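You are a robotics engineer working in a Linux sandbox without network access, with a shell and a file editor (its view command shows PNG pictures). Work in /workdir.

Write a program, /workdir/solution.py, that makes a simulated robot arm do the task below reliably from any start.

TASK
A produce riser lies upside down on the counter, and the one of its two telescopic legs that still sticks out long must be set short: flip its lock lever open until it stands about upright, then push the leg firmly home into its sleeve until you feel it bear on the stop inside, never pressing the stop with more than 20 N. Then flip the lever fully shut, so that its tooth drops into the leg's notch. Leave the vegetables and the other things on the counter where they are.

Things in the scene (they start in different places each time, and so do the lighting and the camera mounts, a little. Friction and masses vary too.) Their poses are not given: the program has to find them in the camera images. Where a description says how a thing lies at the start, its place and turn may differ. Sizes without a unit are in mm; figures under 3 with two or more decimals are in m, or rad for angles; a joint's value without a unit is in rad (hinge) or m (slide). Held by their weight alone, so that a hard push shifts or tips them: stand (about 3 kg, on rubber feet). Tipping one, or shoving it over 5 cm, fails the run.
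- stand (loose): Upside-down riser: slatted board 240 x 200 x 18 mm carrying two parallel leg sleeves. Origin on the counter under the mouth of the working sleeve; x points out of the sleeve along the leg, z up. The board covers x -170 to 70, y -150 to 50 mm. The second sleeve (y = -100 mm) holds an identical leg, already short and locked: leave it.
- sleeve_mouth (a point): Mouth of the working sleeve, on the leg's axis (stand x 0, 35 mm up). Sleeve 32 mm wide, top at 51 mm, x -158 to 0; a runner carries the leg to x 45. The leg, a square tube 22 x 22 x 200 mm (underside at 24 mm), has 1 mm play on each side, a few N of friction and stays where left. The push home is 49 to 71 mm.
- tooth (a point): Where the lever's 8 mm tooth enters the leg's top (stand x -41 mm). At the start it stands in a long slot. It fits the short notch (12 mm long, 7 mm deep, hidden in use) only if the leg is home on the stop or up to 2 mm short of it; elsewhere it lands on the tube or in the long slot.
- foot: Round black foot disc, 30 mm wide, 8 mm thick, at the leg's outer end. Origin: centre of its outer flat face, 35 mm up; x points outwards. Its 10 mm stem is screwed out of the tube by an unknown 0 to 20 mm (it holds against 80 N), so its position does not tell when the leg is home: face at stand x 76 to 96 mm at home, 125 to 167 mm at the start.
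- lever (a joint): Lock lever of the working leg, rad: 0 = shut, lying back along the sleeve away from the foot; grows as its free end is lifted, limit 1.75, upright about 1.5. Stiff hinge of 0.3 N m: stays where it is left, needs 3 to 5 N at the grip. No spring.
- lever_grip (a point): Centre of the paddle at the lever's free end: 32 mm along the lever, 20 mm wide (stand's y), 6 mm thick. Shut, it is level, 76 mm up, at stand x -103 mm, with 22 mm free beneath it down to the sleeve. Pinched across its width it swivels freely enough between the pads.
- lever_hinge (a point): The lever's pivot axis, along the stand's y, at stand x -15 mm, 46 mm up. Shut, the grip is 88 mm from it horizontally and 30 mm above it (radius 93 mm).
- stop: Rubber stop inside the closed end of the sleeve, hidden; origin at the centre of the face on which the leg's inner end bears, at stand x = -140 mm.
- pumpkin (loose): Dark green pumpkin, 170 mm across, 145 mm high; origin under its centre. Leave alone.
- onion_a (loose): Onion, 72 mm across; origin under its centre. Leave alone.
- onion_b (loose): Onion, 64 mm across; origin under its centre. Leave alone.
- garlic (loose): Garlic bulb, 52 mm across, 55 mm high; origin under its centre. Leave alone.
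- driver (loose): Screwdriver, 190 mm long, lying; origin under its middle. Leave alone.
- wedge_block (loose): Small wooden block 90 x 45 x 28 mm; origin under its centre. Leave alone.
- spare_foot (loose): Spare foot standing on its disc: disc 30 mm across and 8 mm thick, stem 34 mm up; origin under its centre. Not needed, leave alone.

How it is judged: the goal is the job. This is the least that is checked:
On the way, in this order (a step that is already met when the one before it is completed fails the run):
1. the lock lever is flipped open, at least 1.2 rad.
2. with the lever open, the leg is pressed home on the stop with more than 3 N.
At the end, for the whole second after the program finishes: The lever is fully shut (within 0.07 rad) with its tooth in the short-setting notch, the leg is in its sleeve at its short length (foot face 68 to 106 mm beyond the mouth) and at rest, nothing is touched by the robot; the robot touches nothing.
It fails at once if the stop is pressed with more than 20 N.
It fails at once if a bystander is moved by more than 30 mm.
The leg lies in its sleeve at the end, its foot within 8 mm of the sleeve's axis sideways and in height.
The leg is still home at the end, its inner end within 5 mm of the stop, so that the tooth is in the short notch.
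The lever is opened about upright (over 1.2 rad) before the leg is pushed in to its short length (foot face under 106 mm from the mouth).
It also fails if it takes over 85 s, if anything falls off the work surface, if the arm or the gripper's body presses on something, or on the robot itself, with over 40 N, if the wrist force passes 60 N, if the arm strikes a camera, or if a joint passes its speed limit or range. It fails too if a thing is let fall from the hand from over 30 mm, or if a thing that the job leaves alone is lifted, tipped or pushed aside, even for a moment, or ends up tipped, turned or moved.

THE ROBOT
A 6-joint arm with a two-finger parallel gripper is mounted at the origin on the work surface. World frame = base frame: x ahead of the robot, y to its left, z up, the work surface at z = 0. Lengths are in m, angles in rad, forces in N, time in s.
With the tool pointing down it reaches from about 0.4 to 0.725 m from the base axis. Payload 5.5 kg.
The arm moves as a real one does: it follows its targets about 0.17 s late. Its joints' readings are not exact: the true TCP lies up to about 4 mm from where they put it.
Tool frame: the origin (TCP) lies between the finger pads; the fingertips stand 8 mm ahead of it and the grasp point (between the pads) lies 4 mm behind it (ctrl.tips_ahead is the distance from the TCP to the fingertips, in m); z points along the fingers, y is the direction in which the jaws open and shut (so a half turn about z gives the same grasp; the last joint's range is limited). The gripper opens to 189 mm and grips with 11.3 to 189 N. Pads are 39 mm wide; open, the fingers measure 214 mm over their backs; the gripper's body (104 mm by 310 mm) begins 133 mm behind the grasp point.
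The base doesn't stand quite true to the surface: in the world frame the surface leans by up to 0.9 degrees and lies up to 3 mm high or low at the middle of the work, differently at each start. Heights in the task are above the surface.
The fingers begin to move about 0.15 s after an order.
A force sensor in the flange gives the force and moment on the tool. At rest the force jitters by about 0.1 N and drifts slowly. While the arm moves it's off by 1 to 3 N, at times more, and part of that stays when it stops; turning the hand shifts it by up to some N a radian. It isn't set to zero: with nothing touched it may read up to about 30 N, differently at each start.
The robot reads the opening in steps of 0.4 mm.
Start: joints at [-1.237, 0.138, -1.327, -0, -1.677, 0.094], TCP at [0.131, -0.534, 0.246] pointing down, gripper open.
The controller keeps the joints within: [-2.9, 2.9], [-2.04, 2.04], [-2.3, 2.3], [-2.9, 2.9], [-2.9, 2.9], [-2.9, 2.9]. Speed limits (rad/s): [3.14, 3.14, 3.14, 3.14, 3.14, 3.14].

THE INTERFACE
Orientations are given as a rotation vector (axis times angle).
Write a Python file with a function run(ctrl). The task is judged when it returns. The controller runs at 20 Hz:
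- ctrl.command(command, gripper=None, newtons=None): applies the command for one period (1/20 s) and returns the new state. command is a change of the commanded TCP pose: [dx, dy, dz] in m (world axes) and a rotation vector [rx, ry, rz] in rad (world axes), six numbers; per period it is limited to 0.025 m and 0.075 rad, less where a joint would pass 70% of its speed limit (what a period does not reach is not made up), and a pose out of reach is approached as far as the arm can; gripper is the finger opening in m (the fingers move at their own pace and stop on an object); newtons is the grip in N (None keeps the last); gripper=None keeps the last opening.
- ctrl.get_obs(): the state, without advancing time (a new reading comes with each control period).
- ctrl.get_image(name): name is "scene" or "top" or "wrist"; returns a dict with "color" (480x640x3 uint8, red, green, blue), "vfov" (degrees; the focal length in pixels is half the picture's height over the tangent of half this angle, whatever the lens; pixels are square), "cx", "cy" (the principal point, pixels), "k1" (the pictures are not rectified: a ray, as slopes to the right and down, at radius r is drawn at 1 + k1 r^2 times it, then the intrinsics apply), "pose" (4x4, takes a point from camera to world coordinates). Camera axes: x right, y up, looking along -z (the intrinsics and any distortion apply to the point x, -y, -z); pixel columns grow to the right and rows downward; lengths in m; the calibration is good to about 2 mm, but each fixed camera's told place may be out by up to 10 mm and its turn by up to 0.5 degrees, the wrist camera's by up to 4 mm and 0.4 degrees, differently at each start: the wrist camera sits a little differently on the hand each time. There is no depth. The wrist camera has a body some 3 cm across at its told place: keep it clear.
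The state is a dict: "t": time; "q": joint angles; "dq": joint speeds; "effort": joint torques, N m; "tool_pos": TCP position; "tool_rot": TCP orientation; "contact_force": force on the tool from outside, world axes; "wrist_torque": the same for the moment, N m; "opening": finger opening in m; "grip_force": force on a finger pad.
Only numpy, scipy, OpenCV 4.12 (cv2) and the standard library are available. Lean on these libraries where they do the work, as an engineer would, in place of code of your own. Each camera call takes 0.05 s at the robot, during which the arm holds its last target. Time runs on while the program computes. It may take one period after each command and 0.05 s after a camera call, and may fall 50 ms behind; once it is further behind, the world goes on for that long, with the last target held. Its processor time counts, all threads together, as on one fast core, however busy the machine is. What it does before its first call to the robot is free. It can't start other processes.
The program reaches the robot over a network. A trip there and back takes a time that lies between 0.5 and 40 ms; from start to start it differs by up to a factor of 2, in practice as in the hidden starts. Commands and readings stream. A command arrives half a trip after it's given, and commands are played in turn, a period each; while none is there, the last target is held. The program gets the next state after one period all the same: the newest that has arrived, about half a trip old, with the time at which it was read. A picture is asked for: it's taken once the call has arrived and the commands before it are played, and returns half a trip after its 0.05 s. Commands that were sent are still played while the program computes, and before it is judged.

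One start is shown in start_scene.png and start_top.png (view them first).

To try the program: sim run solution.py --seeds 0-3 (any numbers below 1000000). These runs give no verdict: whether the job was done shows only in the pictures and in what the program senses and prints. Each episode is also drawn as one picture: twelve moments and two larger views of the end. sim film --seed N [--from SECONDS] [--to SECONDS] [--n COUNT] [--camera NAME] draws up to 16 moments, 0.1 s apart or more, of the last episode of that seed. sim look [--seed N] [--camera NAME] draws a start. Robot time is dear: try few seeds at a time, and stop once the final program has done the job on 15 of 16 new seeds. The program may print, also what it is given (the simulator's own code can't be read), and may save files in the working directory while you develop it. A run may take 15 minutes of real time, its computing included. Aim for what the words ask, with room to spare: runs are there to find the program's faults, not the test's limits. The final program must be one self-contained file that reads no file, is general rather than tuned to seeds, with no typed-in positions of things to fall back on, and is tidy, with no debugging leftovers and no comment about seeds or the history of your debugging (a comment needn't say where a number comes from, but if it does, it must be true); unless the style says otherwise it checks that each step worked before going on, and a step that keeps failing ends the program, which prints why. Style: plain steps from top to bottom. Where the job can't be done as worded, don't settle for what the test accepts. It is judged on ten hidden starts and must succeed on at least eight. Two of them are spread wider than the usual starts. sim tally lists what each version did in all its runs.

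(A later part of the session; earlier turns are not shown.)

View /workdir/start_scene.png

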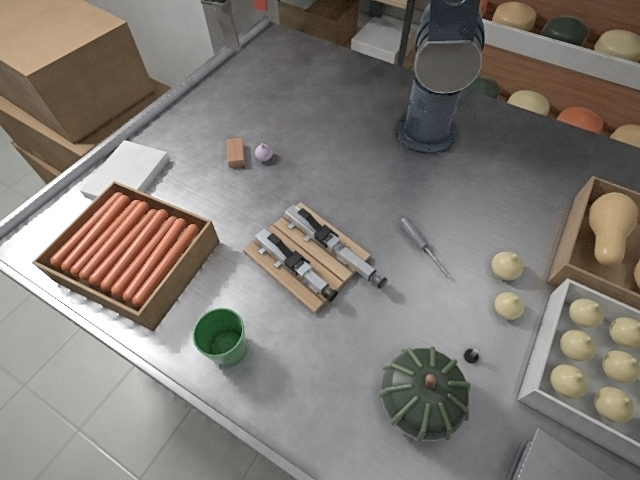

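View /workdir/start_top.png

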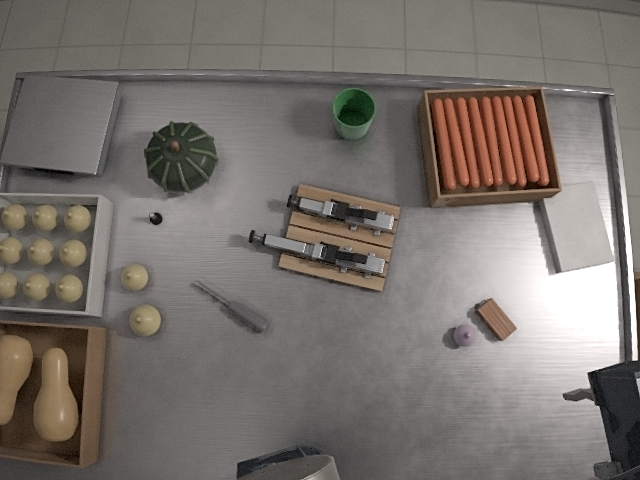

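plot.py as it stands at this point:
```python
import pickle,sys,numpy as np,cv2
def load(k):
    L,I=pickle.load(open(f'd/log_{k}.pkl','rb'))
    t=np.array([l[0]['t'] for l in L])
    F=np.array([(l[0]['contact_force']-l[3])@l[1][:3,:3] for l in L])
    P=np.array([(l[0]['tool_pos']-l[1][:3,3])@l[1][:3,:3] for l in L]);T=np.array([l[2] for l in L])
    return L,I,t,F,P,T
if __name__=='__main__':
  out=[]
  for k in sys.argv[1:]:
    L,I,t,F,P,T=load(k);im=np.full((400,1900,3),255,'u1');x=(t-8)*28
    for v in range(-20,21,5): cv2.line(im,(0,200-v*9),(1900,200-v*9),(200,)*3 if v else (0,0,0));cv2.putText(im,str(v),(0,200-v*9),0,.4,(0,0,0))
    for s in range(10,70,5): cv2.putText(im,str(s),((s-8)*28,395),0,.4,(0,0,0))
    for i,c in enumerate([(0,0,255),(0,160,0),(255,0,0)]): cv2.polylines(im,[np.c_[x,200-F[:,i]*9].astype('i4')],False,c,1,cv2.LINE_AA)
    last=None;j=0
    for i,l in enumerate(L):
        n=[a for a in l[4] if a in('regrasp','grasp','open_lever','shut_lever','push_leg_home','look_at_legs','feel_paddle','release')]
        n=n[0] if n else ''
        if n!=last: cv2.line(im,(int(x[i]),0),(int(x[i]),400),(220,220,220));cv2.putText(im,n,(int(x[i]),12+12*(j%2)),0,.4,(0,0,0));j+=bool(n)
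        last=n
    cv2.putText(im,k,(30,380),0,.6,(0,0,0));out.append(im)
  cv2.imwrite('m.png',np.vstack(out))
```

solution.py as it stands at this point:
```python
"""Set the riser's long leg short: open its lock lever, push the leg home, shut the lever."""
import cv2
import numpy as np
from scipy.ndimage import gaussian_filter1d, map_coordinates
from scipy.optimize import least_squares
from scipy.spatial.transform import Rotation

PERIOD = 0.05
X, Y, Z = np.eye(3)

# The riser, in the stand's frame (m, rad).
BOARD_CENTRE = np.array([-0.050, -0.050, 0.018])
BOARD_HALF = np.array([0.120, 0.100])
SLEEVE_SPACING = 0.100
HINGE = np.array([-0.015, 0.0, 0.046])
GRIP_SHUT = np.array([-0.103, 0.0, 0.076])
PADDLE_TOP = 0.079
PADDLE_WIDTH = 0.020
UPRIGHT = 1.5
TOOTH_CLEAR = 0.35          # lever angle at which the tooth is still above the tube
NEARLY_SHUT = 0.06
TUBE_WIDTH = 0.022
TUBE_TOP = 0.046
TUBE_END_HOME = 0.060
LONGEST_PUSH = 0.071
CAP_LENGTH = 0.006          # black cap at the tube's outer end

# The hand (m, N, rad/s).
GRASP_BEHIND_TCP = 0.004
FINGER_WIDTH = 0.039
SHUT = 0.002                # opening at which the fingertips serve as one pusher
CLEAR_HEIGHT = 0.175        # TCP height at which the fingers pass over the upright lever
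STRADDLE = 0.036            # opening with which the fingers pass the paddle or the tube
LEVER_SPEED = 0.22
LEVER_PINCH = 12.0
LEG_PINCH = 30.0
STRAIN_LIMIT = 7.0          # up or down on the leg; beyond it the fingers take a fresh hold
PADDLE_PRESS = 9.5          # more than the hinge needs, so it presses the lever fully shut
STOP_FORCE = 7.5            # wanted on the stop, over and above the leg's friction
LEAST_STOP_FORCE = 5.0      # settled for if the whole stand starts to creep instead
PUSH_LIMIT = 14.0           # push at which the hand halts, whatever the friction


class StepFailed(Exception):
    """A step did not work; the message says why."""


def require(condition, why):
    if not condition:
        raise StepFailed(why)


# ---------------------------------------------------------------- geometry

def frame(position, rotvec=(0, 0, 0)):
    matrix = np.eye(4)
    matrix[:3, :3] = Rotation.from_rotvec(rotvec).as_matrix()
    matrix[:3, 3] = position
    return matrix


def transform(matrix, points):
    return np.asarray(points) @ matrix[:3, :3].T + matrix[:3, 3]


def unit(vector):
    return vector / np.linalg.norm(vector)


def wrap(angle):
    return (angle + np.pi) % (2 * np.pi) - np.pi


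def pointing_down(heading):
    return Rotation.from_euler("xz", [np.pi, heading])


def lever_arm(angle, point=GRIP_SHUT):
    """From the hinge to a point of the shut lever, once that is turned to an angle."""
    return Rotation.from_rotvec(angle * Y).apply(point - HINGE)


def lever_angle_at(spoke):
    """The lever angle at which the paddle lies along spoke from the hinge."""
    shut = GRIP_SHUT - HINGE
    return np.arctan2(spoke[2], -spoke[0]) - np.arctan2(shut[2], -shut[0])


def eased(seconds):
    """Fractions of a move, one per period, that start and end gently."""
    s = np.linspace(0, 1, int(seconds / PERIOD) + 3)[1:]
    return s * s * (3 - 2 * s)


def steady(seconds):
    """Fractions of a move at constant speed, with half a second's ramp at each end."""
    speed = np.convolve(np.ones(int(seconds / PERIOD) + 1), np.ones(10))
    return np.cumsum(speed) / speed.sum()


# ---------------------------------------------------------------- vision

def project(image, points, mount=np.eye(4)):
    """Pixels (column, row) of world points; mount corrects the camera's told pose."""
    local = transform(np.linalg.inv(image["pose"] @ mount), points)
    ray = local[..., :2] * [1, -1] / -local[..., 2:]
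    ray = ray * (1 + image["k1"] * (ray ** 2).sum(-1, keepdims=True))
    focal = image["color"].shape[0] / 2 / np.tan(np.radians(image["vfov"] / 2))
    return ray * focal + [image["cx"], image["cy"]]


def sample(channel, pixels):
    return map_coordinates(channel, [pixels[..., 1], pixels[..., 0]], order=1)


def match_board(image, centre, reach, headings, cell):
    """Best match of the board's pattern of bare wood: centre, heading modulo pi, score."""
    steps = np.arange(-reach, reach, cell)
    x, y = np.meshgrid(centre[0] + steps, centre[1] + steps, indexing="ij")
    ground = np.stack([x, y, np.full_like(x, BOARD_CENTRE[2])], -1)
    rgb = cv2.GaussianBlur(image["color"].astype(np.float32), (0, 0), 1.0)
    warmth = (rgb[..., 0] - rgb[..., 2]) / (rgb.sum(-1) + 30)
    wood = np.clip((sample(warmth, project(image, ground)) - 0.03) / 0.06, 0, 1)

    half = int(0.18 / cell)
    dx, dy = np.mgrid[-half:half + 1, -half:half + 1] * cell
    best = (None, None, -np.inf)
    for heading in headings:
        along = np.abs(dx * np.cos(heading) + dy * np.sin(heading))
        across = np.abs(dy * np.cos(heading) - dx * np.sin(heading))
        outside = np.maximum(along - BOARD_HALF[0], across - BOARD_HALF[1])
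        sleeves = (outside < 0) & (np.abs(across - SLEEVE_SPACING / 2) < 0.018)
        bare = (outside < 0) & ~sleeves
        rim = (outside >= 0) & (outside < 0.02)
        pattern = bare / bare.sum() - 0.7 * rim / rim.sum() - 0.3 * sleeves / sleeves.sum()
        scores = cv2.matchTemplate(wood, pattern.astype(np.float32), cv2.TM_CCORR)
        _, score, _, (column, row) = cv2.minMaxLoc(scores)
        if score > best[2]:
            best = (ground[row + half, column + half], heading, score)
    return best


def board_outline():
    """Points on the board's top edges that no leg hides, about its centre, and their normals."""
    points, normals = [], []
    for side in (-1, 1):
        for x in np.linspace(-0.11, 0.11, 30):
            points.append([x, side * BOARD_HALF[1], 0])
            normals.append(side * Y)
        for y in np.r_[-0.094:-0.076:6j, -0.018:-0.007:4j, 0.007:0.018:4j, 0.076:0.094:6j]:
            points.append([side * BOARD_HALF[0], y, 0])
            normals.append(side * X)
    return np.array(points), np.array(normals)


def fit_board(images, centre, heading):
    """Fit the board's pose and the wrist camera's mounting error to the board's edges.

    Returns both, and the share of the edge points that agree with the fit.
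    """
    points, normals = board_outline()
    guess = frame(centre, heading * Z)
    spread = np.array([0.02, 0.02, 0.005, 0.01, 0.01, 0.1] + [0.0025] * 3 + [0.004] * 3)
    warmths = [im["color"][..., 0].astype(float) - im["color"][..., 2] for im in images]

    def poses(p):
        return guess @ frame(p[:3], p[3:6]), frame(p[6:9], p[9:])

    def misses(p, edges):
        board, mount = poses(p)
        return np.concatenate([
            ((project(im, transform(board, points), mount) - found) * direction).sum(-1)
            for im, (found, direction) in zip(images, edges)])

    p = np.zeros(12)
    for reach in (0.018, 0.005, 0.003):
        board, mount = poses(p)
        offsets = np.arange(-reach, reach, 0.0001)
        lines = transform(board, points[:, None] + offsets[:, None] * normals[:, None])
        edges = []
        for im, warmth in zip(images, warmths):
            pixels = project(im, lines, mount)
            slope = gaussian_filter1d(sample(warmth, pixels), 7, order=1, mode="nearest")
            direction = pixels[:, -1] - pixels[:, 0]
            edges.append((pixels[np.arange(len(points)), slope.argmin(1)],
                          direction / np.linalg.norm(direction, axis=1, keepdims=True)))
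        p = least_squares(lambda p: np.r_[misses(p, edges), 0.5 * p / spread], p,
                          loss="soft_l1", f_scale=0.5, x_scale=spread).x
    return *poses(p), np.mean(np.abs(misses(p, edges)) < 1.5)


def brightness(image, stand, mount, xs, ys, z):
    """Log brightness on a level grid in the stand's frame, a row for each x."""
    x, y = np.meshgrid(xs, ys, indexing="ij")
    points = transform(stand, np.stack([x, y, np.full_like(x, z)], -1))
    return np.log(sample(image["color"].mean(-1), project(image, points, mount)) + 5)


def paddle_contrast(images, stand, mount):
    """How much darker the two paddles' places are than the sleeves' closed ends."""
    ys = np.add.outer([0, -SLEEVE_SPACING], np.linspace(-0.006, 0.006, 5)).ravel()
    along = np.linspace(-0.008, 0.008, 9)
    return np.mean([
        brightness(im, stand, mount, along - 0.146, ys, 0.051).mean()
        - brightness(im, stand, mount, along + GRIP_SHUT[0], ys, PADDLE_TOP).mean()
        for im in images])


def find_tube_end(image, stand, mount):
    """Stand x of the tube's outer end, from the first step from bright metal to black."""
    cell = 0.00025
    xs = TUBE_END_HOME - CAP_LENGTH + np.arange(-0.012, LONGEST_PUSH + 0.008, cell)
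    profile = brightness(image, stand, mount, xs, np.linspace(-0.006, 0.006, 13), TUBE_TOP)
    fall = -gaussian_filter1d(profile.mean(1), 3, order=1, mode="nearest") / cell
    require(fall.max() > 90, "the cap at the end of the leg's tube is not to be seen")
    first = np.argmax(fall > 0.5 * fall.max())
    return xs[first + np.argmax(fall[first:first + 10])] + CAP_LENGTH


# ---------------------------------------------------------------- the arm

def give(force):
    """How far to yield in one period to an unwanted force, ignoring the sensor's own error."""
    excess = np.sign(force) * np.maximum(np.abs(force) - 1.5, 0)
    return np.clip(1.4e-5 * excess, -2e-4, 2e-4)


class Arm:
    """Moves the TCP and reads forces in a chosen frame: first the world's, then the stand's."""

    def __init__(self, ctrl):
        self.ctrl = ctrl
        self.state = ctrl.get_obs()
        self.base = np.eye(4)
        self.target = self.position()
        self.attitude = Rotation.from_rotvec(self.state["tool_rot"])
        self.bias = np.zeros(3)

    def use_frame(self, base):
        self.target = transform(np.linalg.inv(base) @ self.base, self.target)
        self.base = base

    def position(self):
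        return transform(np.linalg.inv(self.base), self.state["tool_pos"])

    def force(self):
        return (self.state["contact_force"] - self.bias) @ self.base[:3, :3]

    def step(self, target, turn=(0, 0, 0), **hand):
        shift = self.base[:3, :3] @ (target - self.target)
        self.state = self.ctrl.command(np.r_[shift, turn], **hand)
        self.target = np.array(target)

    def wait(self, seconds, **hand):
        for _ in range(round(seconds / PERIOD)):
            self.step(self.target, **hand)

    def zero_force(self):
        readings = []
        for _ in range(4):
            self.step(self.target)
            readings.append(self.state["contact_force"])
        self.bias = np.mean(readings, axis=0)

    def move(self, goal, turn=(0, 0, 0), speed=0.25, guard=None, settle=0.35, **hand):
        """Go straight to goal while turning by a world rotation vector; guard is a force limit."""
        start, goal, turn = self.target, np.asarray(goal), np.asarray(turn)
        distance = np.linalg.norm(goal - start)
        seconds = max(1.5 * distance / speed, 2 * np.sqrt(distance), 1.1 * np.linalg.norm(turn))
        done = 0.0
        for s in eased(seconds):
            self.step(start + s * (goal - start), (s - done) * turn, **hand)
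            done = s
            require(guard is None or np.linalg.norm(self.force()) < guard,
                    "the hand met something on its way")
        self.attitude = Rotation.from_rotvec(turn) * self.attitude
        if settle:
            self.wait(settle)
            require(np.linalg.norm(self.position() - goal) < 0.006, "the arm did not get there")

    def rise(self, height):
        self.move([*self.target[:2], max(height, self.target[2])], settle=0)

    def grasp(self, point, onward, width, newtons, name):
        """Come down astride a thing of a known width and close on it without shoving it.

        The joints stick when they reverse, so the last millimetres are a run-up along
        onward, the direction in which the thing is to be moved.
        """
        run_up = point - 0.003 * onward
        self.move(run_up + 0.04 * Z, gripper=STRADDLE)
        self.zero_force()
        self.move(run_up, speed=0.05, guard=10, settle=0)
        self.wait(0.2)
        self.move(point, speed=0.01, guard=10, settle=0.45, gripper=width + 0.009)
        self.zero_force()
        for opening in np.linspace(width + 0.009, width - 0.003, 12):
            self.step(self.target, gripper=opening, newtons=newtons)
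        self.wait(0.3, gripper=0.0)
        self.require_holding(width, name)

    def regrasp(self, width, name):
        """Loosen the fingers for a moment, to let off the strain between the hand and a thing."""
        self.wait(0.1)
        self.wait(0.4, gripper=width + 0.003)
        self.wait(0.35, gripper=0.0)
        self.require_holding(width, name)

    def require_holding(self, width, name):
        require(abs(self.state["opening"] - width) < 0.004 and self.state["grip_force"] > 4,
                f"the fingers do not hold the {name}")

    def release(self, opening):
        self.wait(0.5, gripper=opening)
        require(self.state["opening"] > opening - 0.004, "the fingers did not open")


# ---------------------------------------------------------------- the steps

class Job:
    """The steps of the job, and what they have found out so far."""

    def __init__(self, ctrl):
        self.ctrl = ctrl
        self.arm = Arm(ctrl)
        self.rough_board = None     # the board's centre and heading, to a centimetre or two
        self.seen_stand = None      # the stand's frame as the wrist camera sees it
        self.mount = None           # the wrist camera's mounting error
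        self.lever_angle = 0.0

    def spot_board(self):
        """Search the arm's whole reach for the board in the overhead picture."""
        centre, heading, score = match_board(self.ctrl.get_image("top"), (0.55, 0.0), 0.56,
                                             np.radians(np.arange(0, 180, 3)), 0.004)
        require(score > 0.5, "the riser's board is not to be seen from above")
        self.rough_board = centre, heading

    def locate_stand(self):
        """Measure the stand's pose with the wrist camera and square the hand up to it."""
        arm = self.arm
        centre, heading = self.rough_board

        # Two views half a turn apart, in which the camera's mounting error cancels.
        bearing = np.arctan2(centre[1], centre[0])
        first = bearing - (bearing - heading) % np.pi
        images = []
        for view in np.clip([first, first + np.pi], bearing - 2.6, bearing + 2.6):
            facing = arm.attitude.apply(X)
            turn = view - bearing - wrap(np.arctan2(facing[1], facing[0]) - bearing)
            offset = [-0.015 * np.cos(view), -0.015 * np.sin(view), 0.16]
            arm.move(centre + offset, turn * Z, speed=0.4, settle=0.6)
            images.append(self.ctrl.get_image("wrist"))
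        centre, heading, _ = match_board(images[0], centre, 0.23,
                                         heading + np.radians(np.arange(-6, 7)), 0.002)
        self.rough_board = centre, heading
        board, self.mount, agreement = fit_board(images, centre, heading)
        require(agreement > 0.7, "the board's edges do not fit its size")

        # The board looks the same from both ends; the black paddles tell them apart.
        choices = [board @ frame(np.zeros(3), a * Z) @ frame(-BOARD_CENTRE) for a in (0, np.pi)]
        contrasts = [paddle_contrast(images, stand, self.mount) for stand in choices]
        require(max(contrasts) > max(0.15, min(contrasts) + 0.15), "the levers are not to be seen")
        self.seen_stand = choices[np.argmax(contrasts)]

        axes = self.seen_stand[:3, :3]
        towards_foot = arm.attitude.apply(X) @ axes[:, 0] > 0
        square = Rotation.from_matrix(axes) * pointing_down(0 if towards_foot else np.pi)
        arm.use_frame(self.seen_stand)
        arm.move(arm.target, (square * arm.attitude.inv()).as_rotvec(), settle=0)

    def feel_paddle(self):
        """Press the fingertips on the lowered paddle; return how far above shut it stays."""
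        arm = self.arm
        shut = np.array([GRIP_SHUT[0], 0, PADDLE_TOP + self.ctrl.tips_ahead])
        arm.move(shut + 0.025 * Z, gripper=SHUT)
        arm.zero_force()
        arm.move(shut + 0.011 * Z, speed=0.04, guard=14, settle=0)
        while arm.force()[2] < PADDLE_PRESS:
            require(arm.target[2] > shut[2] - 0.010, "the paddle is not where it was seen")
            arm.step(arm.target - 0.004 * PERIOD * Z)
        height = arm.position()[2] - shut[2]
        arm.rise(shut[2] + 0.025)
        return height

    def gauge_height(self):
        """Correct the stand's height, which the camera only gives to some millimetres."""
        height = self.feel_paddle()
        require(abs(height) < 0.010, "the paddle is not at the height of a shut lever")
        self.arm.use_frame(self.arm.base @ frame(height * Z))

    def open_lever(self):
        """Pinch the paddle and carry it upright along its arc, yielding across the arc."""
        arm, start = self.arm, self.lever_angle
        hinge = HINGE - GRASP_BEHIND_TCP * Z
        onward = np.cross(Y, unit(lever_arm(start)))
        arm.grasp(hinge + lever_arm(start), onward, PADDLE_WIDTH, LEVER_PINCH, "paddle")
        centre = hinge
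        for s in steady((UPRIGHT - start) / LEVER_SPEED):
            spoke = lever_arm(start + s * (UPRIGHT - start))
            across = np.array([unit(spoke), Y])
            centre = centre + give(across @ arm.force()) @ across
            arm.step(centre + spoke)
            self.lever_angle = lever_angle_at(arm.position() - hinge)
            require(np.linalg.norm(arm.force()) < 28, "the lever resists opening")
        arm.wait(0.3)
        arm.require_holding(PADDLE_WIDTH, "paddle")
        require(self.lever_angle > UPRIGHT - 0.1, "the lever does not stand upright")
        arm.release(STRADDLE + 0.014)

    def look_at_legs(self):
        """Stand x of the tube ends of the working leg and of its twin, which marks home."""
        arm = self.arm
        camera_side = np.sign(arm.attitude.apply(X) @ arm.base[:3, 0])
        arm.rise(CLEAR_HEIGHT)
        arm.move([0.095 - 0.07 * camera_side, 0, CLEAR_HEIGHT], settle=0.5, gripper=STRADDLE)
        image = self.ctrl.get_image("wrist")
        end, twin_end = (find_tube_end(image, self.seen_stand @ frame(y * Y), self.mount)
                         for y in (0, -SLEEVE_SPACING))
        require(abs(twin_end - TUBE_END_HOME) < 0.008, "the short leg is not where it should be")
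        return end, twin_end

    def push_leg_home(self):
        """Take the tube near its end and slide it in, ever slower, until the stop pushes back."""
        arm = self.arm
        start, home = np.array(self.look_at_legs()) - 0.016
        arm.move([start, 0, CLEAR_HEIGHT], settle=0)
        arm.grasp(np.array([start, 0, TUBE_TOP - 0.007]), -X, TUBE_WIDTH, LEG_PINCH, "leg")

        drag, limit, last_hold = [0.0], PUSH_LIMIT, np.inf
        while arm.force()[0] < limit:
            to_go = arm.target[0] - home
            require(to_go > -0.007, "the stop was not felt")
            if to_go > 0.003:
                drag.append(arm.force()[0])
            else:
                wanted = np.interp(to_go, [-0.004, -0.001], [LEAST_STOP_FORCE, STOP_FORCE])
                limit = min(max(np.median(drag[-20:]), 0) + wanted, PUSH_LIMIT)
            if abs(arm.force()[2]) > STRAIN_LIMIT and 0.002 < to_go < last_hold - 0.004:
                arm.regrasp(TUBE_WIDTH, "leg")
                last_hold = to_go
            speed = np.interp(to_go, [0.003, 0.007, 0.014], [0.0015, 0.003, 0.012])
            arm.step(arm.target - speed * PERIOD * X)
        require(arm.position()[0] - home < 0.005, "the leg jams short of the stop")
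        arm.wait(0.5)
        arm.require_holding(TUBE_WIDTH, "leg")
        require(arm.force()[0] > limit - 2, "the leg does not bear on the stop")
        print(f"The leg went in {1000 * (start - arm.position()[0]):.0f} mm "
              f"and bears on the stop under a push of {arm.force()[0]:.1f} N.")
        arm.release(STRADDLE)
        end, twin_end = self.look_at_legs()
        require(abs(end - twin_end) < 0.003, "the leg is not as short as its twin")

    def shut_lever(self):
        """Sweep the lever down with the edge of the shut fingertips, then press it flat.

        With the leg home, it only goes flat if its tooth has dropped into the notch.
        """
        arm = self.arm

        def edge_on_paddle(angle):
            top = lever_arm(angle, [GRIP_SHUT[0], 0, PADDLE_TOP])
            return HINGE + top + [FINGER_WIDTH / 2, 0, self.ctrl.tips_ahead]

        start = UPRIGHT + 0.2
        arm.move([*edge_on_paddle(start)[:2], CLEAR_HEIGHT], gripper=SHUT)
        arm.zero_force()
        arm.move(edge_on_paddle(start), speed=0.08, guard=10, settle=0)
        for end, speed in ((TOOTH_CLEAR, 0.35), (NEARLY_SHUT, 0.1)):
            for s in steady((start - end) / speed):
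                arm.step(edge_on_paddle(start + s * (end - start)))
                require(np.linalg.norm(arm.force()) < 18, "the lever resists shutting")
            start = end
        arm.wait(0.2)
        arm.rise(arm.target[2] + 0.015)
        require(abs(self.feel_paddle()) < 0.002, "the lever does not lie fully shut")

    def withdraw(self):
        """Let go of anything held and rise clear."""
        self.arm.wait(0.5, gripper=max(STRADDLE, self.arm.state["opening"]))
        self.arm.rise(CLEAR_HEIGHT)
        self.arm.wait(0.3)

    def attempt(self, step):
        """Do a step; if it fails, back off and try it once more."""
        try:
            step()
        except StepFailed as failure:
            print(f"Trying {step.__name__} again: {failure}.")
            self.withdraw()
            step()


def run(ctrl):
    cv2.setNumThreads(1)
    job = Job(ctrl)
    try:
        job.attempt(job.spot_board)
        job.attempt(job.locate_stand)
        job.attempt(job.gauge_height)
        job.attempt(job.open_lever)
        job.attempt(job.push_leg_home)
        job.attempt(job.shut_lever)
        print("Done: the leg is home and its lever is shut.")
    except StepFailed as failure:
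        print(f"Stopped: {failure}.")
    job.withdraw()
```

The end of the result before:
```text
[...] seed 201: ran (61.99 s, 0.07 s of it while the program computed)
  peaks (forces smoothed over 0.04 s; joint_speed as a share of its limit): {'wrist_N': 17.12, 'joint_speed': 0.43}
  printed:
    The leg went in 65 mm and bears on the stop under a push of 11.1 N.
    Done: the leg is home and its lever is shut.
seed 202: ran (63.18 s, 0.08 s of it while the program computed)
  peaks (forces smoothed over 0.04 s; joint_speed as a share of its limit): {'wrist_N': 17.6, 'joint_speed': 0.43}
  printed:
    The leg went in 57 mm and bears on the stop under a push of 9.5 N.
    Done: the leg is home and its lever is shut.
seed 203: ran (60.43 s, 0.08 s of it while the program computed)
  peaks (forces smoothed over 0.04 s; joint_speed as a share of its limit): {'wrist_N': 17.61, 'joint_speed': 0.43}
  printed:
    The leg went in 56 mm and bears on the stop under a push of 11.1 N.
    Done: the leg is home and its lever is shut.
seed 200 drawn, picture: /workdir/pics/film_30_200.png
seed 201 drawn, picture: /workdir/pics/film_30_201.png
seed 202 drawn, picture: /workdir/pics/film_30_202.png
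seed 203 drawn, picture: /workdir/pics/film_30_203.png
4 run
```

```bash
cd /workdir; sim run solution.py --seeds 204-209
```

View /workdir/pics/film_30_202.png

```text
seed 204: ran (59.63 s, 0.07 s of it while the program computed)
  peaks (forces smoothed over 0.04 s; joint_speed as a share of its limit): {'wrist_N': 16.85, 'joint_speed': 0.43}
  printed:
    The leg went in 50 mm and bears on the stop under a push of 13.8 N.
    Done: the leg is home and its lever is shut.
seed 205: ran (61.68 s, 0.08 s of it while the program computed)
  peaks (forces smoothed over 0.04 s; joint_speed as a share of its limit): {'wrist_N': 16.68, 'joint_speed': 0.43}
  printed:
    The leg went in 60 mm and bears on the stop under a push of 12.8 N.
    Done: the leg is home and its lever is shut.
seed 206: ran (64.53 s, 0.08 s of it while the program computed)
  peaks (forces smoothed over 0.04 s; joint_speed as a share of its limit): {'wrist_N': 15.12, 'joint_speed': 0.43}
  printed:
    The leg went in 70 mm and bears on the stop under a push of 9.9 N.
    Done: the leg is home and its lever is shut.
seed 207: ran (65.58 s, 0.08 s of it while the program computed)
  peaks (forces smoothed over 0.04 s; joint_speed as a share of its limit): {'wrist_N': 16.65, 'joint_speed': 0.43}
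  printed:
    The leg went in 68 mm and bears on the stop under a push of 13.3 N.
    Done: the leg is home and its lever is shut.
seed 208: ran (64.01 s, 0.12 s of it while the program computed)
  peaks (forces smoothed over 0.04 s; joint_speed as a share of its limit): {'wrist_N': 16.0, 'joint_speed': 0.43}
  printed:
    The leg went in 70 mm and bears on the stop under a push of 9.0 N.
    Done: the leg is home and its lever is shut.
seed 209: ran (61.71 s, 0.07 s of it while the program computed)
  peaks (forces smoothed over 0.04 s; joint_speed as a share of its limit): {'wrist_N': 15.7, 'joint_speed': 0.43}
  printed:
    The leg went in 52 mm and bears on the stop under a push of 12.2 N.
    Done: the leg is home and its lever is shut.
seed 204 drawn, picture: /workdir/pics/film_36_204.png
seed 205 drawn, picture: /workdir/pics/film_36_205.png
seed 206 drawn, picture: /workdir/pics/film_36_206.png
seed 207 drawn, picture: /workdir/pics/film_36_207.png
seed 208 drawn, picture: /workdir/pics/film_36_208.png
seed 209 drawn, picture: /workdir/pics/film_36_209.png
6 run
```

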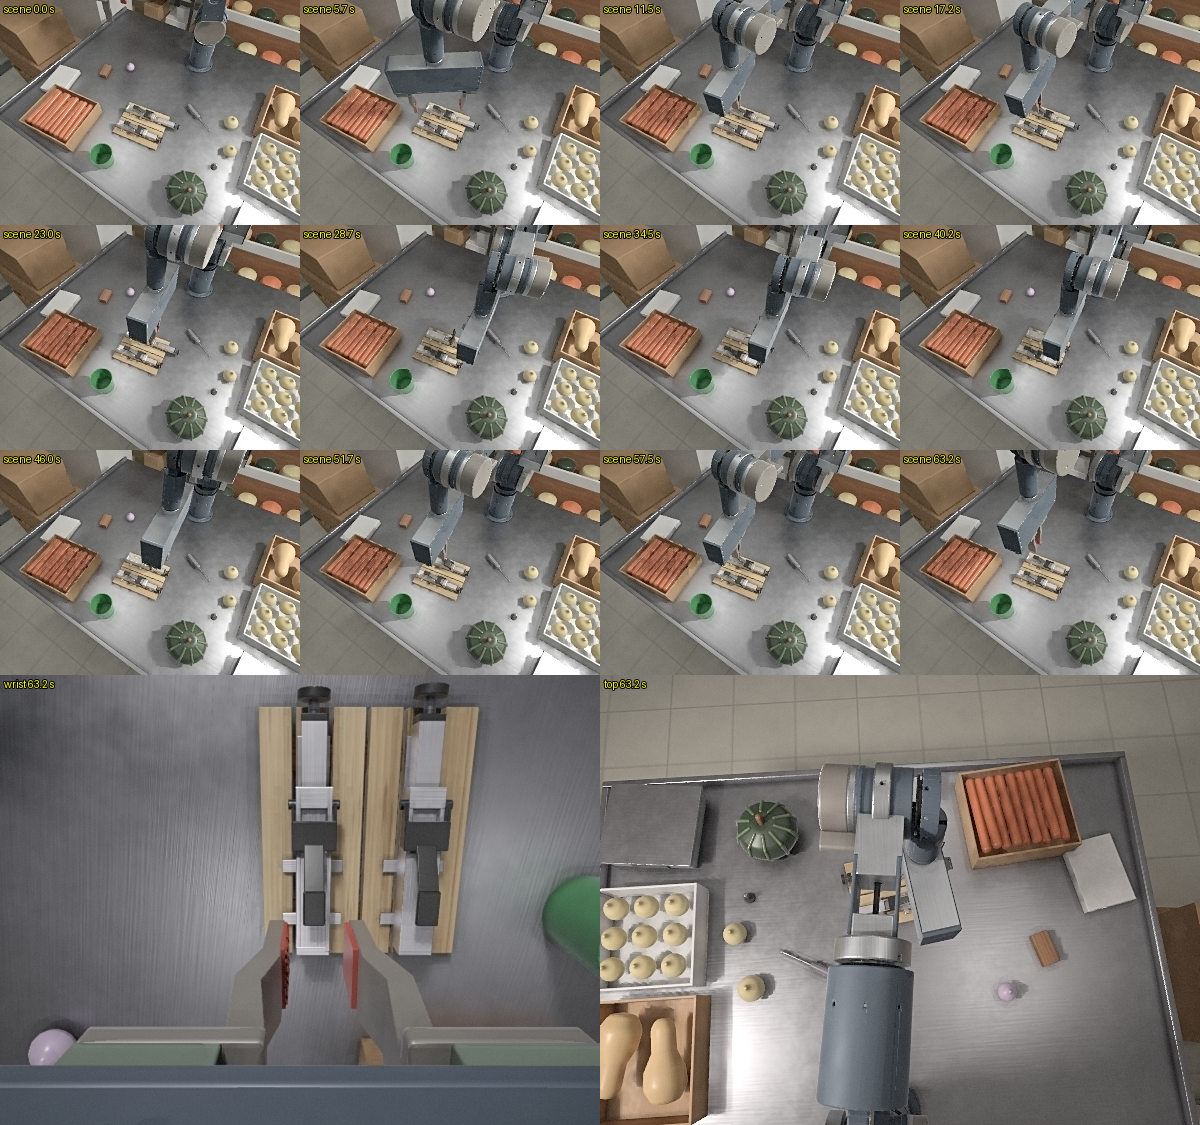

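```bash
cd /workdir; sim run solution.py --seeds 210-215; python3 - <<'E'
import cv2,glob,numpy as np
a=[];b=[]
for s in range(200,216):
    im=cv2.imread(glob.glob(f'pics/film_*_{s}.png')[0])
    w=im[675:975,220:520].copy();cv2.putText(w,str(s),(2,290),0,.6,(0,255,255),2)
    d=cv2.addWeighted(im[0:225,0:300],.5,im[450:675,900:1200],.5,0)
    a.append(np.vstack([w,d]))
a+= [a[0]*0]*2
cv2.imwrite('m.png',np.vstack([np.hstack(a[i:i+6]) for i in range(0,18,6)]))
E
sim tally | tail -20
python3 - <<'E'
from plot import *
from solution import *
for k in open('keys').read().split():
    L,I,t,F,P,T=load(k);i=[j for j,l in enumerate(L) if 'shut_lever' in l[4] and F[j,0]>2.5 and T[j,2]<.152][0]
    v=P[i]-[.0195,0,.008]-HINGE;print('lever angle at first touch when shutting',np.arctan2(v[2],-v[0])-np.arctan2(.033,.088))
E
```

View /workdir/m.png

```text
seed 210: ran (62.41 s, 0.07 s of it while the program computed)
  peaks (forces smoothed over 0.04 s; joint_speed as a share of its limit): {'wrist_N': 16.37, 'joint_speed': 0.43}
  printed:
    The leg went in 50 mm and bears on the stop under a push of 7.4 N.
    Done: the leg is home and its lever is shut.
seed 211: ran (62.88 s, 0.13 s of it while the program computed)
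  peaks (forces smoothed over 0.04 s; joint_speed as a share of its limit): {'wrist_N': 19.7, 'joint_speed': 0.43}
  printed:
    The leg went in 57 mm and bears on the stop under a push of 12.2 N.
    Done: the leg is home and its lever is shut.
seed 212: ran (62.97 s, 0.07 s of it while the program computed)
  peaks (forces smoothed over 0.04 s; joint_speed as a share of its limit): {'wrist_N': 16.15, 'joint_speed': 0.43}
  printed:
    The leg went in 54 mm and bears on the stop under a push of 10.2 N.
    Done: the leg is home and its lever is shut.
seed 213: ran (61.49 s, 0.12 s of it while the program computed)
  peaks (forces smoothed over 0.04 s; joint_speed as a share of its limit): {'wrist_N': 16.71, 'joint_speed': 0.43}
  printed:
    The leg went in 58 mm and bears on the stop under a push of 11.3 N.
    Done: the leg is home and its lever is shut.
seed 214: ran (61.17 s, 0.07 s of it while the program computed)
  peaks (forces smoothed over 0.04 s; joint_speed as a share of its limit): {'wrist_N': 16.45, 'joint_speed': 0.43}
  printed:
    The leg went in 60 mm and bears on the stop under a push of 11.7 N.
    Done: the leg is home and its lever is shut.
seed 215: ran (64.67 s, 0.07 s of it while the program computed)
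  peaks (forces smoothed over 0.04 s; joint_speed as a share of its limit): {'wrist_N': 16.85, 'joint_speed': 0.43}
  printed:
    The leg went in 62 mm and bears on the stop under a push of 8.2 N.
    Done: the leg is home and its lever is shut.
seed 210 drawn, picture: /workdir/pics/film_42_210.png
seed 211 drawn, picture: /workdir/pics/film_42_211.png
seed 212 drawn, picture: /workdir/pics/film_42_212.png
seed 213 drawn, picture: /workdir/pics/film_42_213.png
seed 214 drawn, picture: /workdir/pics/film_42_214.png
seed 215 drawn, picture: /workdir/pics/film_42_215.png
6 run
version 1, probe.py: 1 runs, on seeds 0; peak wrist force 0 N, highest fall 0 mm, largest shift of a thing to be left alone 0 mm
version 2, probe.py: 1 runs, on seeds 0; peak wrist force 4 N, highest fall 0 mm, largest shift of a thing to be left alone 0 mm
version 3, dev.py: 1 runs, on seeds 0; peak wrist force 30 N, highest fall 0 mm, largest shift of a thing to be left alone 0 mm
version 4, dev.py: 2 runs, on seeds 0-1; peak wrist force 15 N, highest fall 0 mm, largest shift of a thing to be left alone 0 mm
version 5, dev.py: 4 runs, on seeds 6-9; peak wrist force 19 N, highest fall 0 mm, largest shift of a thing to be left alone 0 mm
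version 6, dev.py: 2 runs, on seeds 8-9; peak wrist force 18 N, highest fall 0 mm, largest shift of a thing to be left alone 0 mm
version 7, solution.py: 4 runs, on seeds 100-103; peak wrist force 22 N, highest fall 0 mm, largest shift of a thing to be left alone 0 mm
version 8, dev.py: 2 runs, on seeds 101,103; peak wrist force 22 N, highest fall 0 mm, largest shift of a thing to be left alone 0 mm
version 9, dev.py: 3 runs, on seeds 8,101,103; peak wrist force 22 N, highest fall 0 mm, largest shift of a thing to be left alone 0 mm
version 10, dev.py: 3 runs, on seeds 8,101,103; peak wrist force 26 N, highest fall 0 mm, largest shift of a thing to be left alone 0 mm
version 11, dev.py: 3 runs, on seeds 4,8,103; peak wrist force 18 N, highest fall 0 mm, largest shift of a thing to be left alone 0 mm
version 12, solution.py as it stands: 16 runs, on seeds 200-215; peak wrist force 20 N, highest fall 0 mm, largest shift of a thing to be left alone 0 mm
lever angle at first touch when shutting 1.3503259569806996
lever angle at first touch when shutting 1.3257815316179187
lever angle at first touch when shutting 1.34447795043806
```

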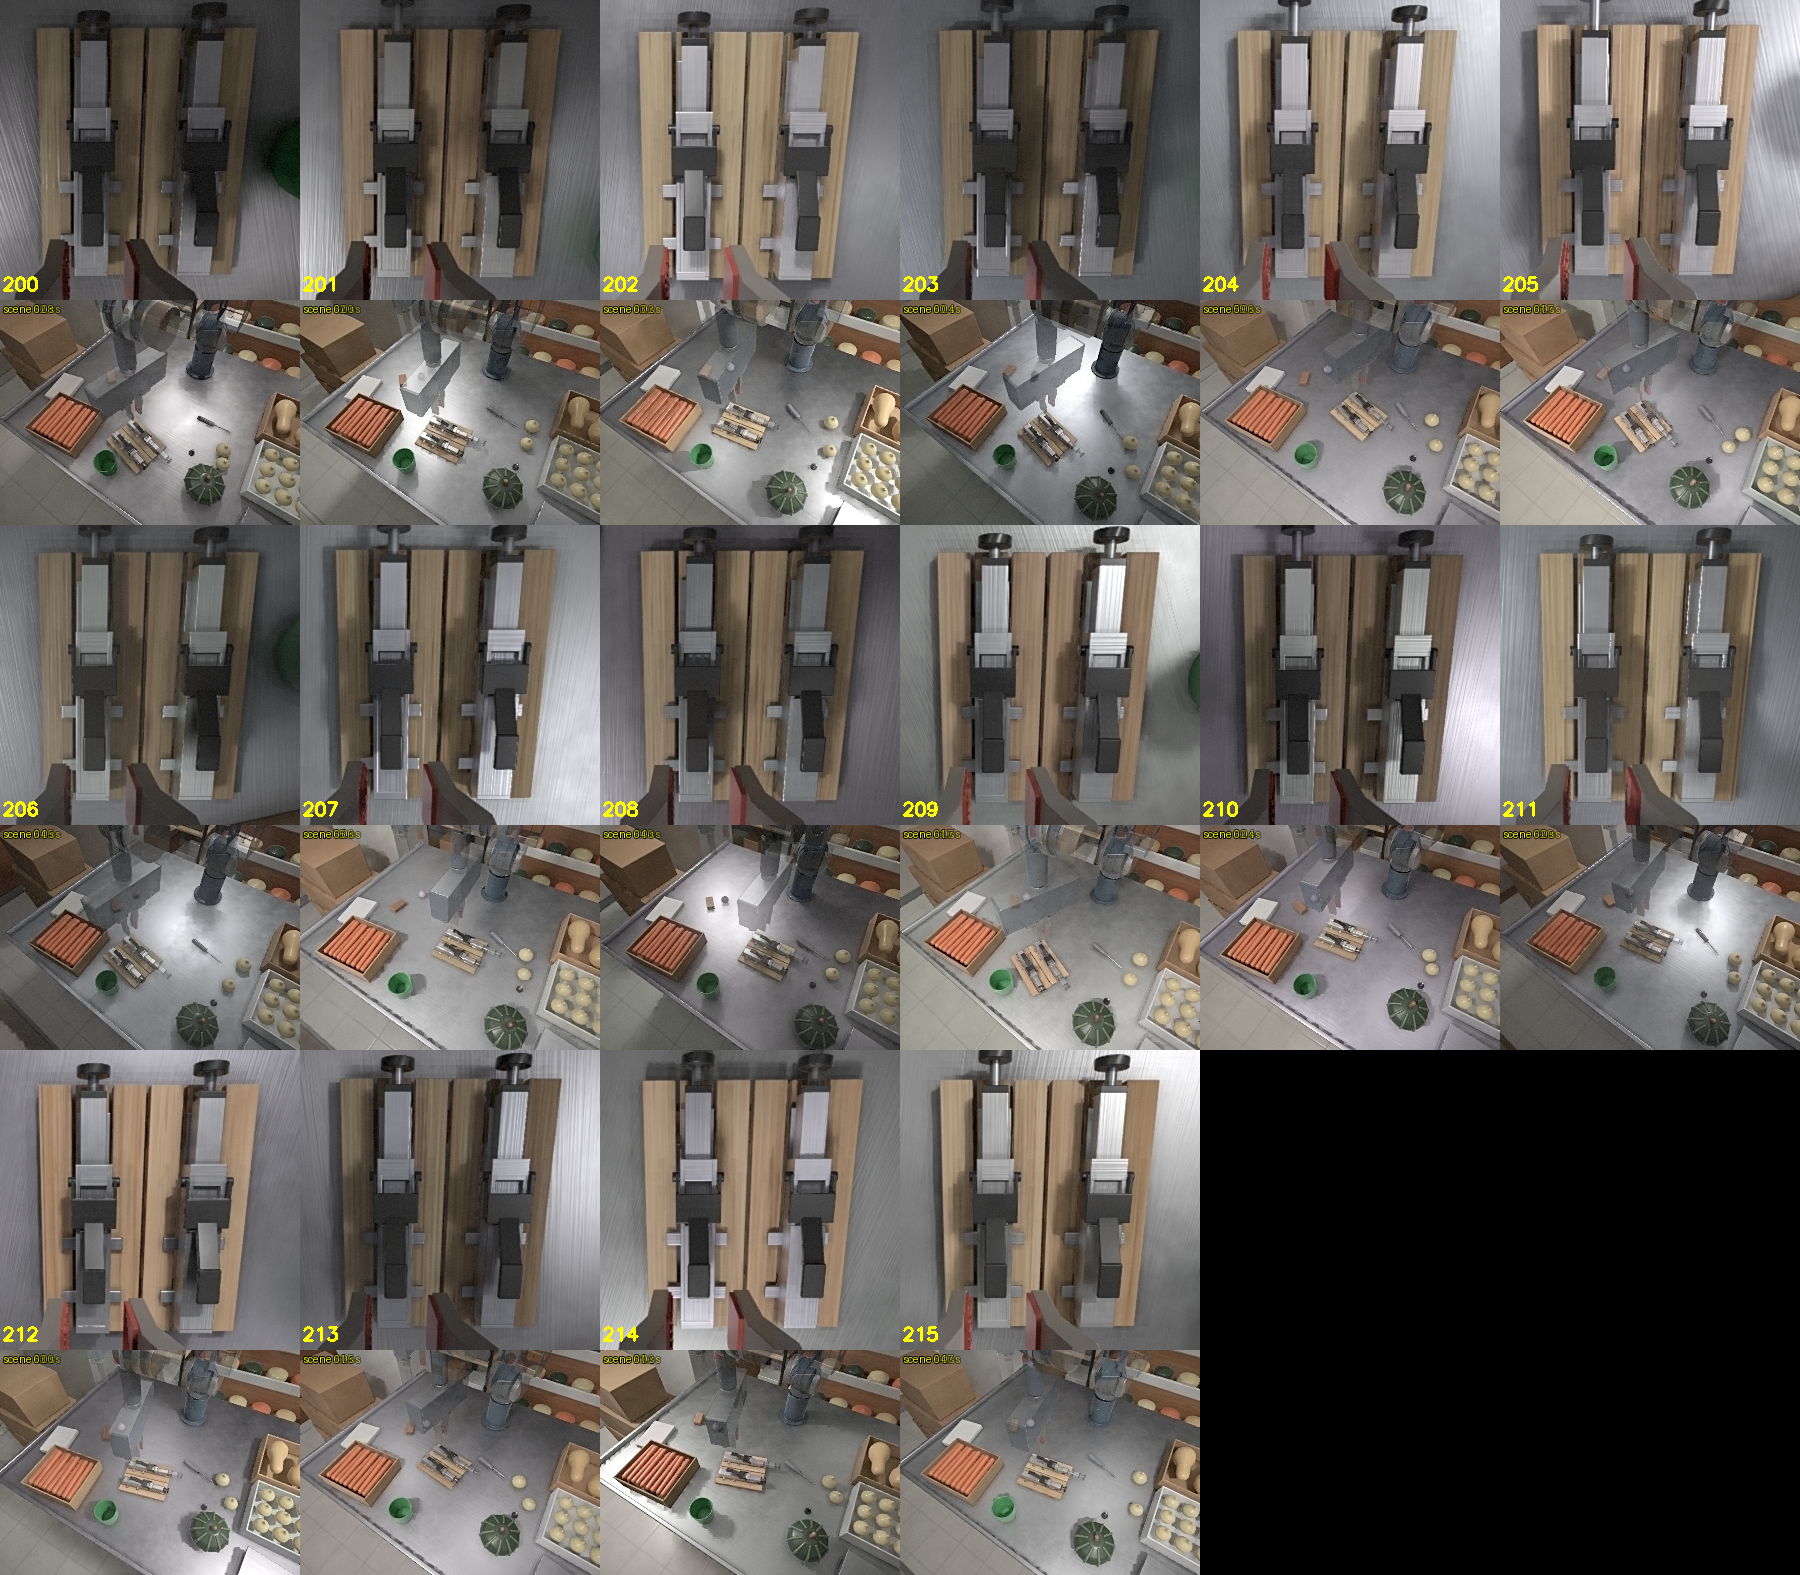

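```bash
cd /workdir; cat > ang.py <<'E'
import glob,pickle,os
from solution import *
out=[]
for f in sorted(glob.glob('d/log_*'),key=os.path.getmtime):
    L,I=pickle.load(open(f,'rb'))
    c,h,s=match_board(I[0],(.55,0),.56,np.radians(np.arange(0,180,3)),.004)
    c2,h2,s2=match_board(I[1],c,.23,h+np.radians(np.arange(-6,7)),.002)
    B,M,a=fit_board(I[1:3],c2,h2)
    ch=[B@frame(np.zeros(3),a*Z)@frame(-BOARD_CENTRE) for a in (0,np.pi)];S=ch[np.argmax([paddle_contrast(I[1:3],s_,M) for s_ in ch])]
    row=[]
    for im in I[3:5]:
        u=project(im,transform(S,HINGE+lever_arm(1.4)),M).astype(int)-[60,70]
        t=cv2.resize(cv2.convertScaleAbs(im['color'][u[1]:u[1]+150,u[0]:u[0]+120,::-1],alpha=1.8),None,fx=5,fy=5,interpolation=2)
        for a in (1.2,1.3,1.4,1.5):
            p=(project(im,transform(S,HINGE+lever_arm(a,np.array([[-.119,y,.073] for y in(.008,.016,-.008,-.016)]))),M)-u+.5)*5
            p=p.astype(int)
            for k in (0,2): cv2.line(t,tuple(p[k]),tuple(p[k+1]),(0,255,0))
            cv2.putText(t,str(a),tuple(p[3]),0,.6,(0,255,255))
        row.append(t)
    out.append(np.vstack(row))
cv2.imwrite('m.png',np.hstack(out))
E
python3 ang.py
```

View /workdir/m.png

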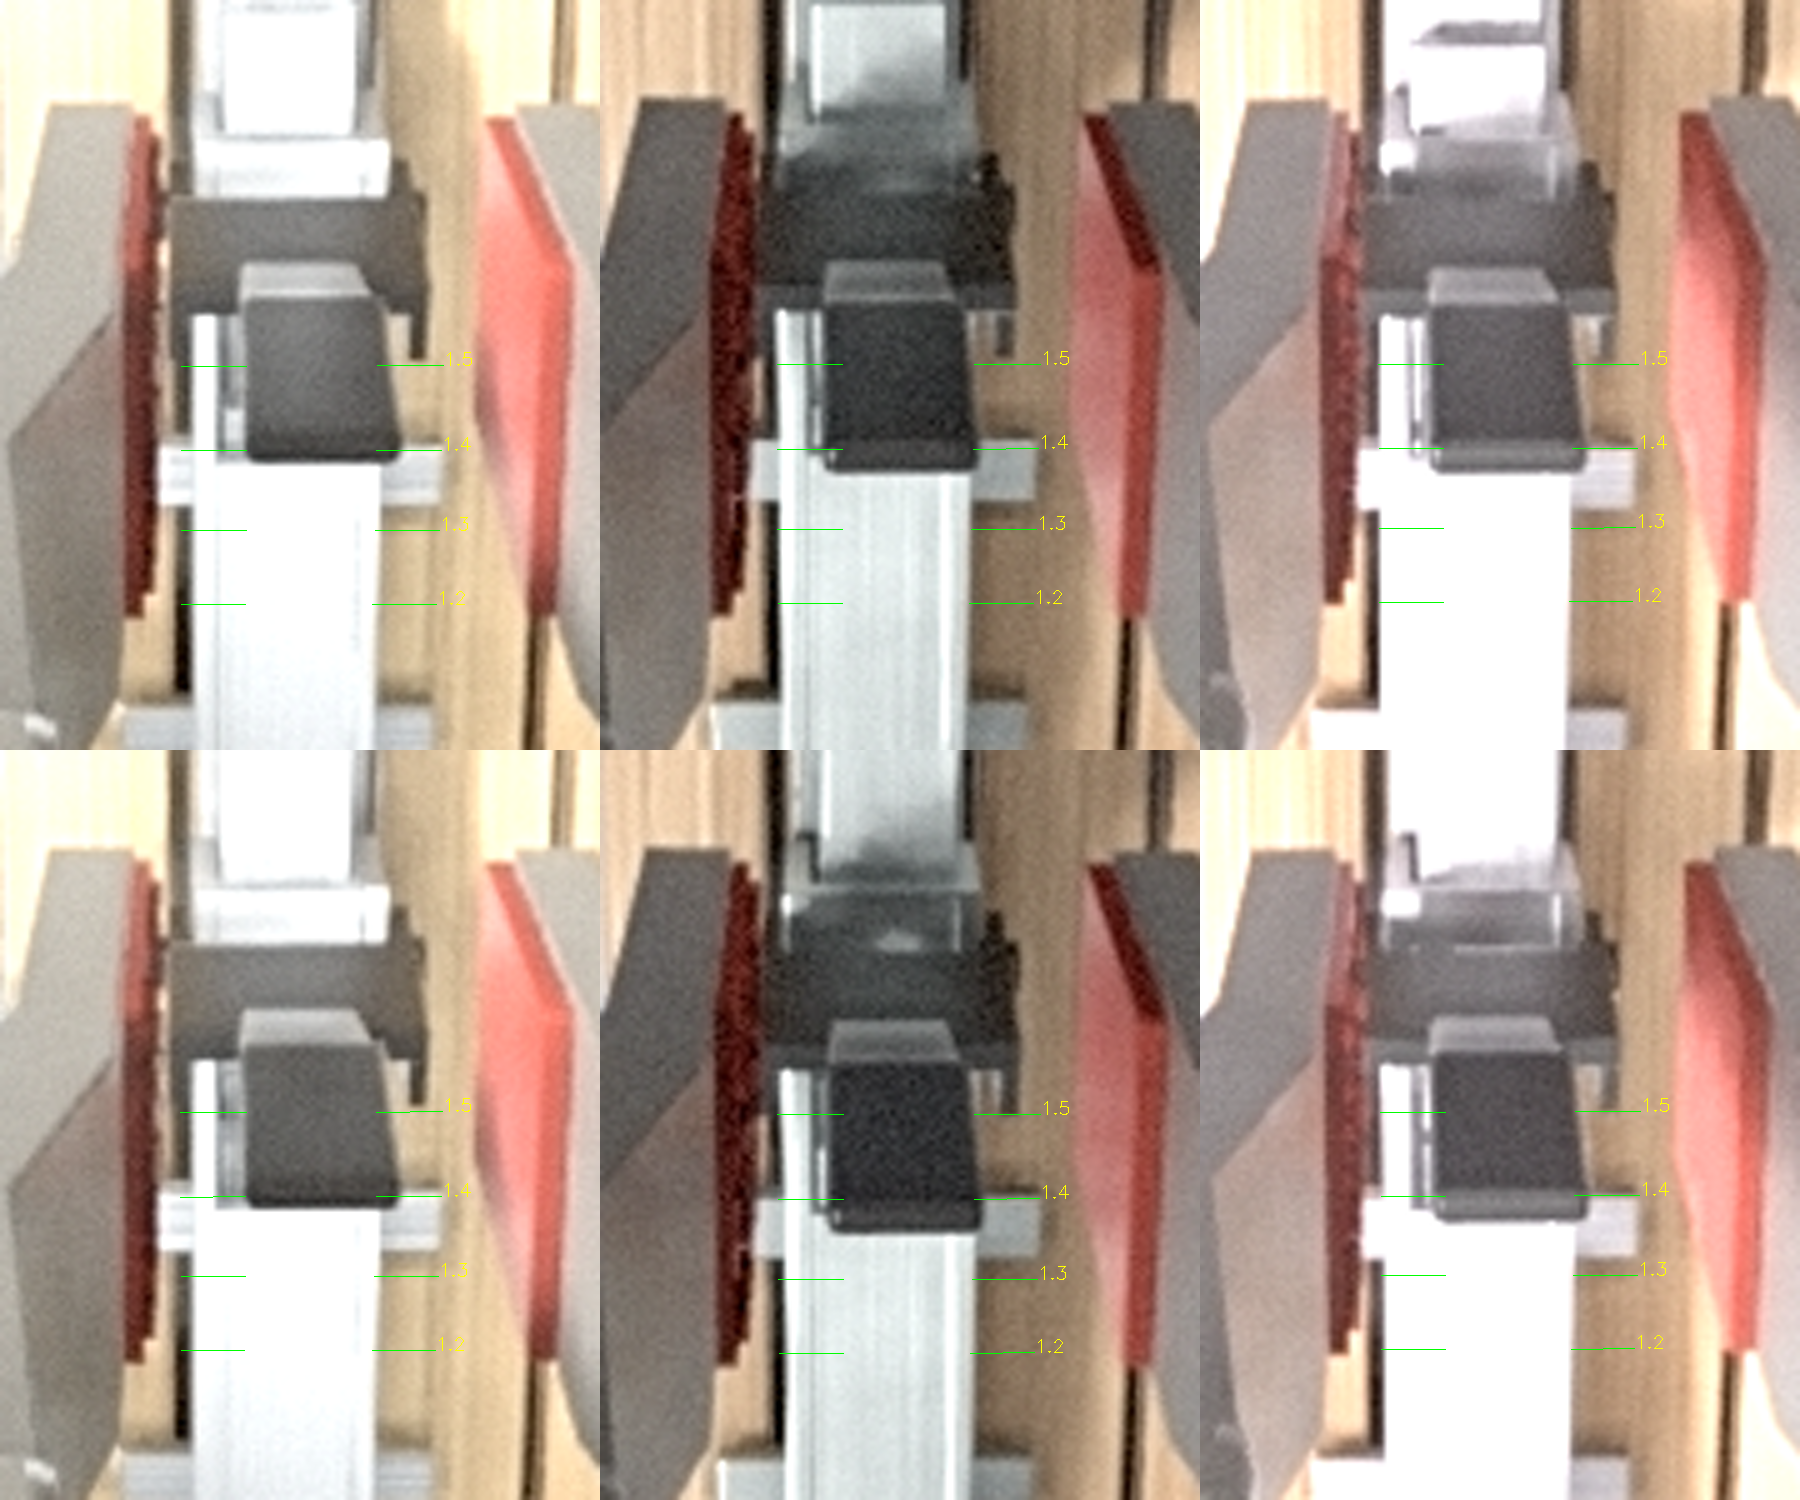

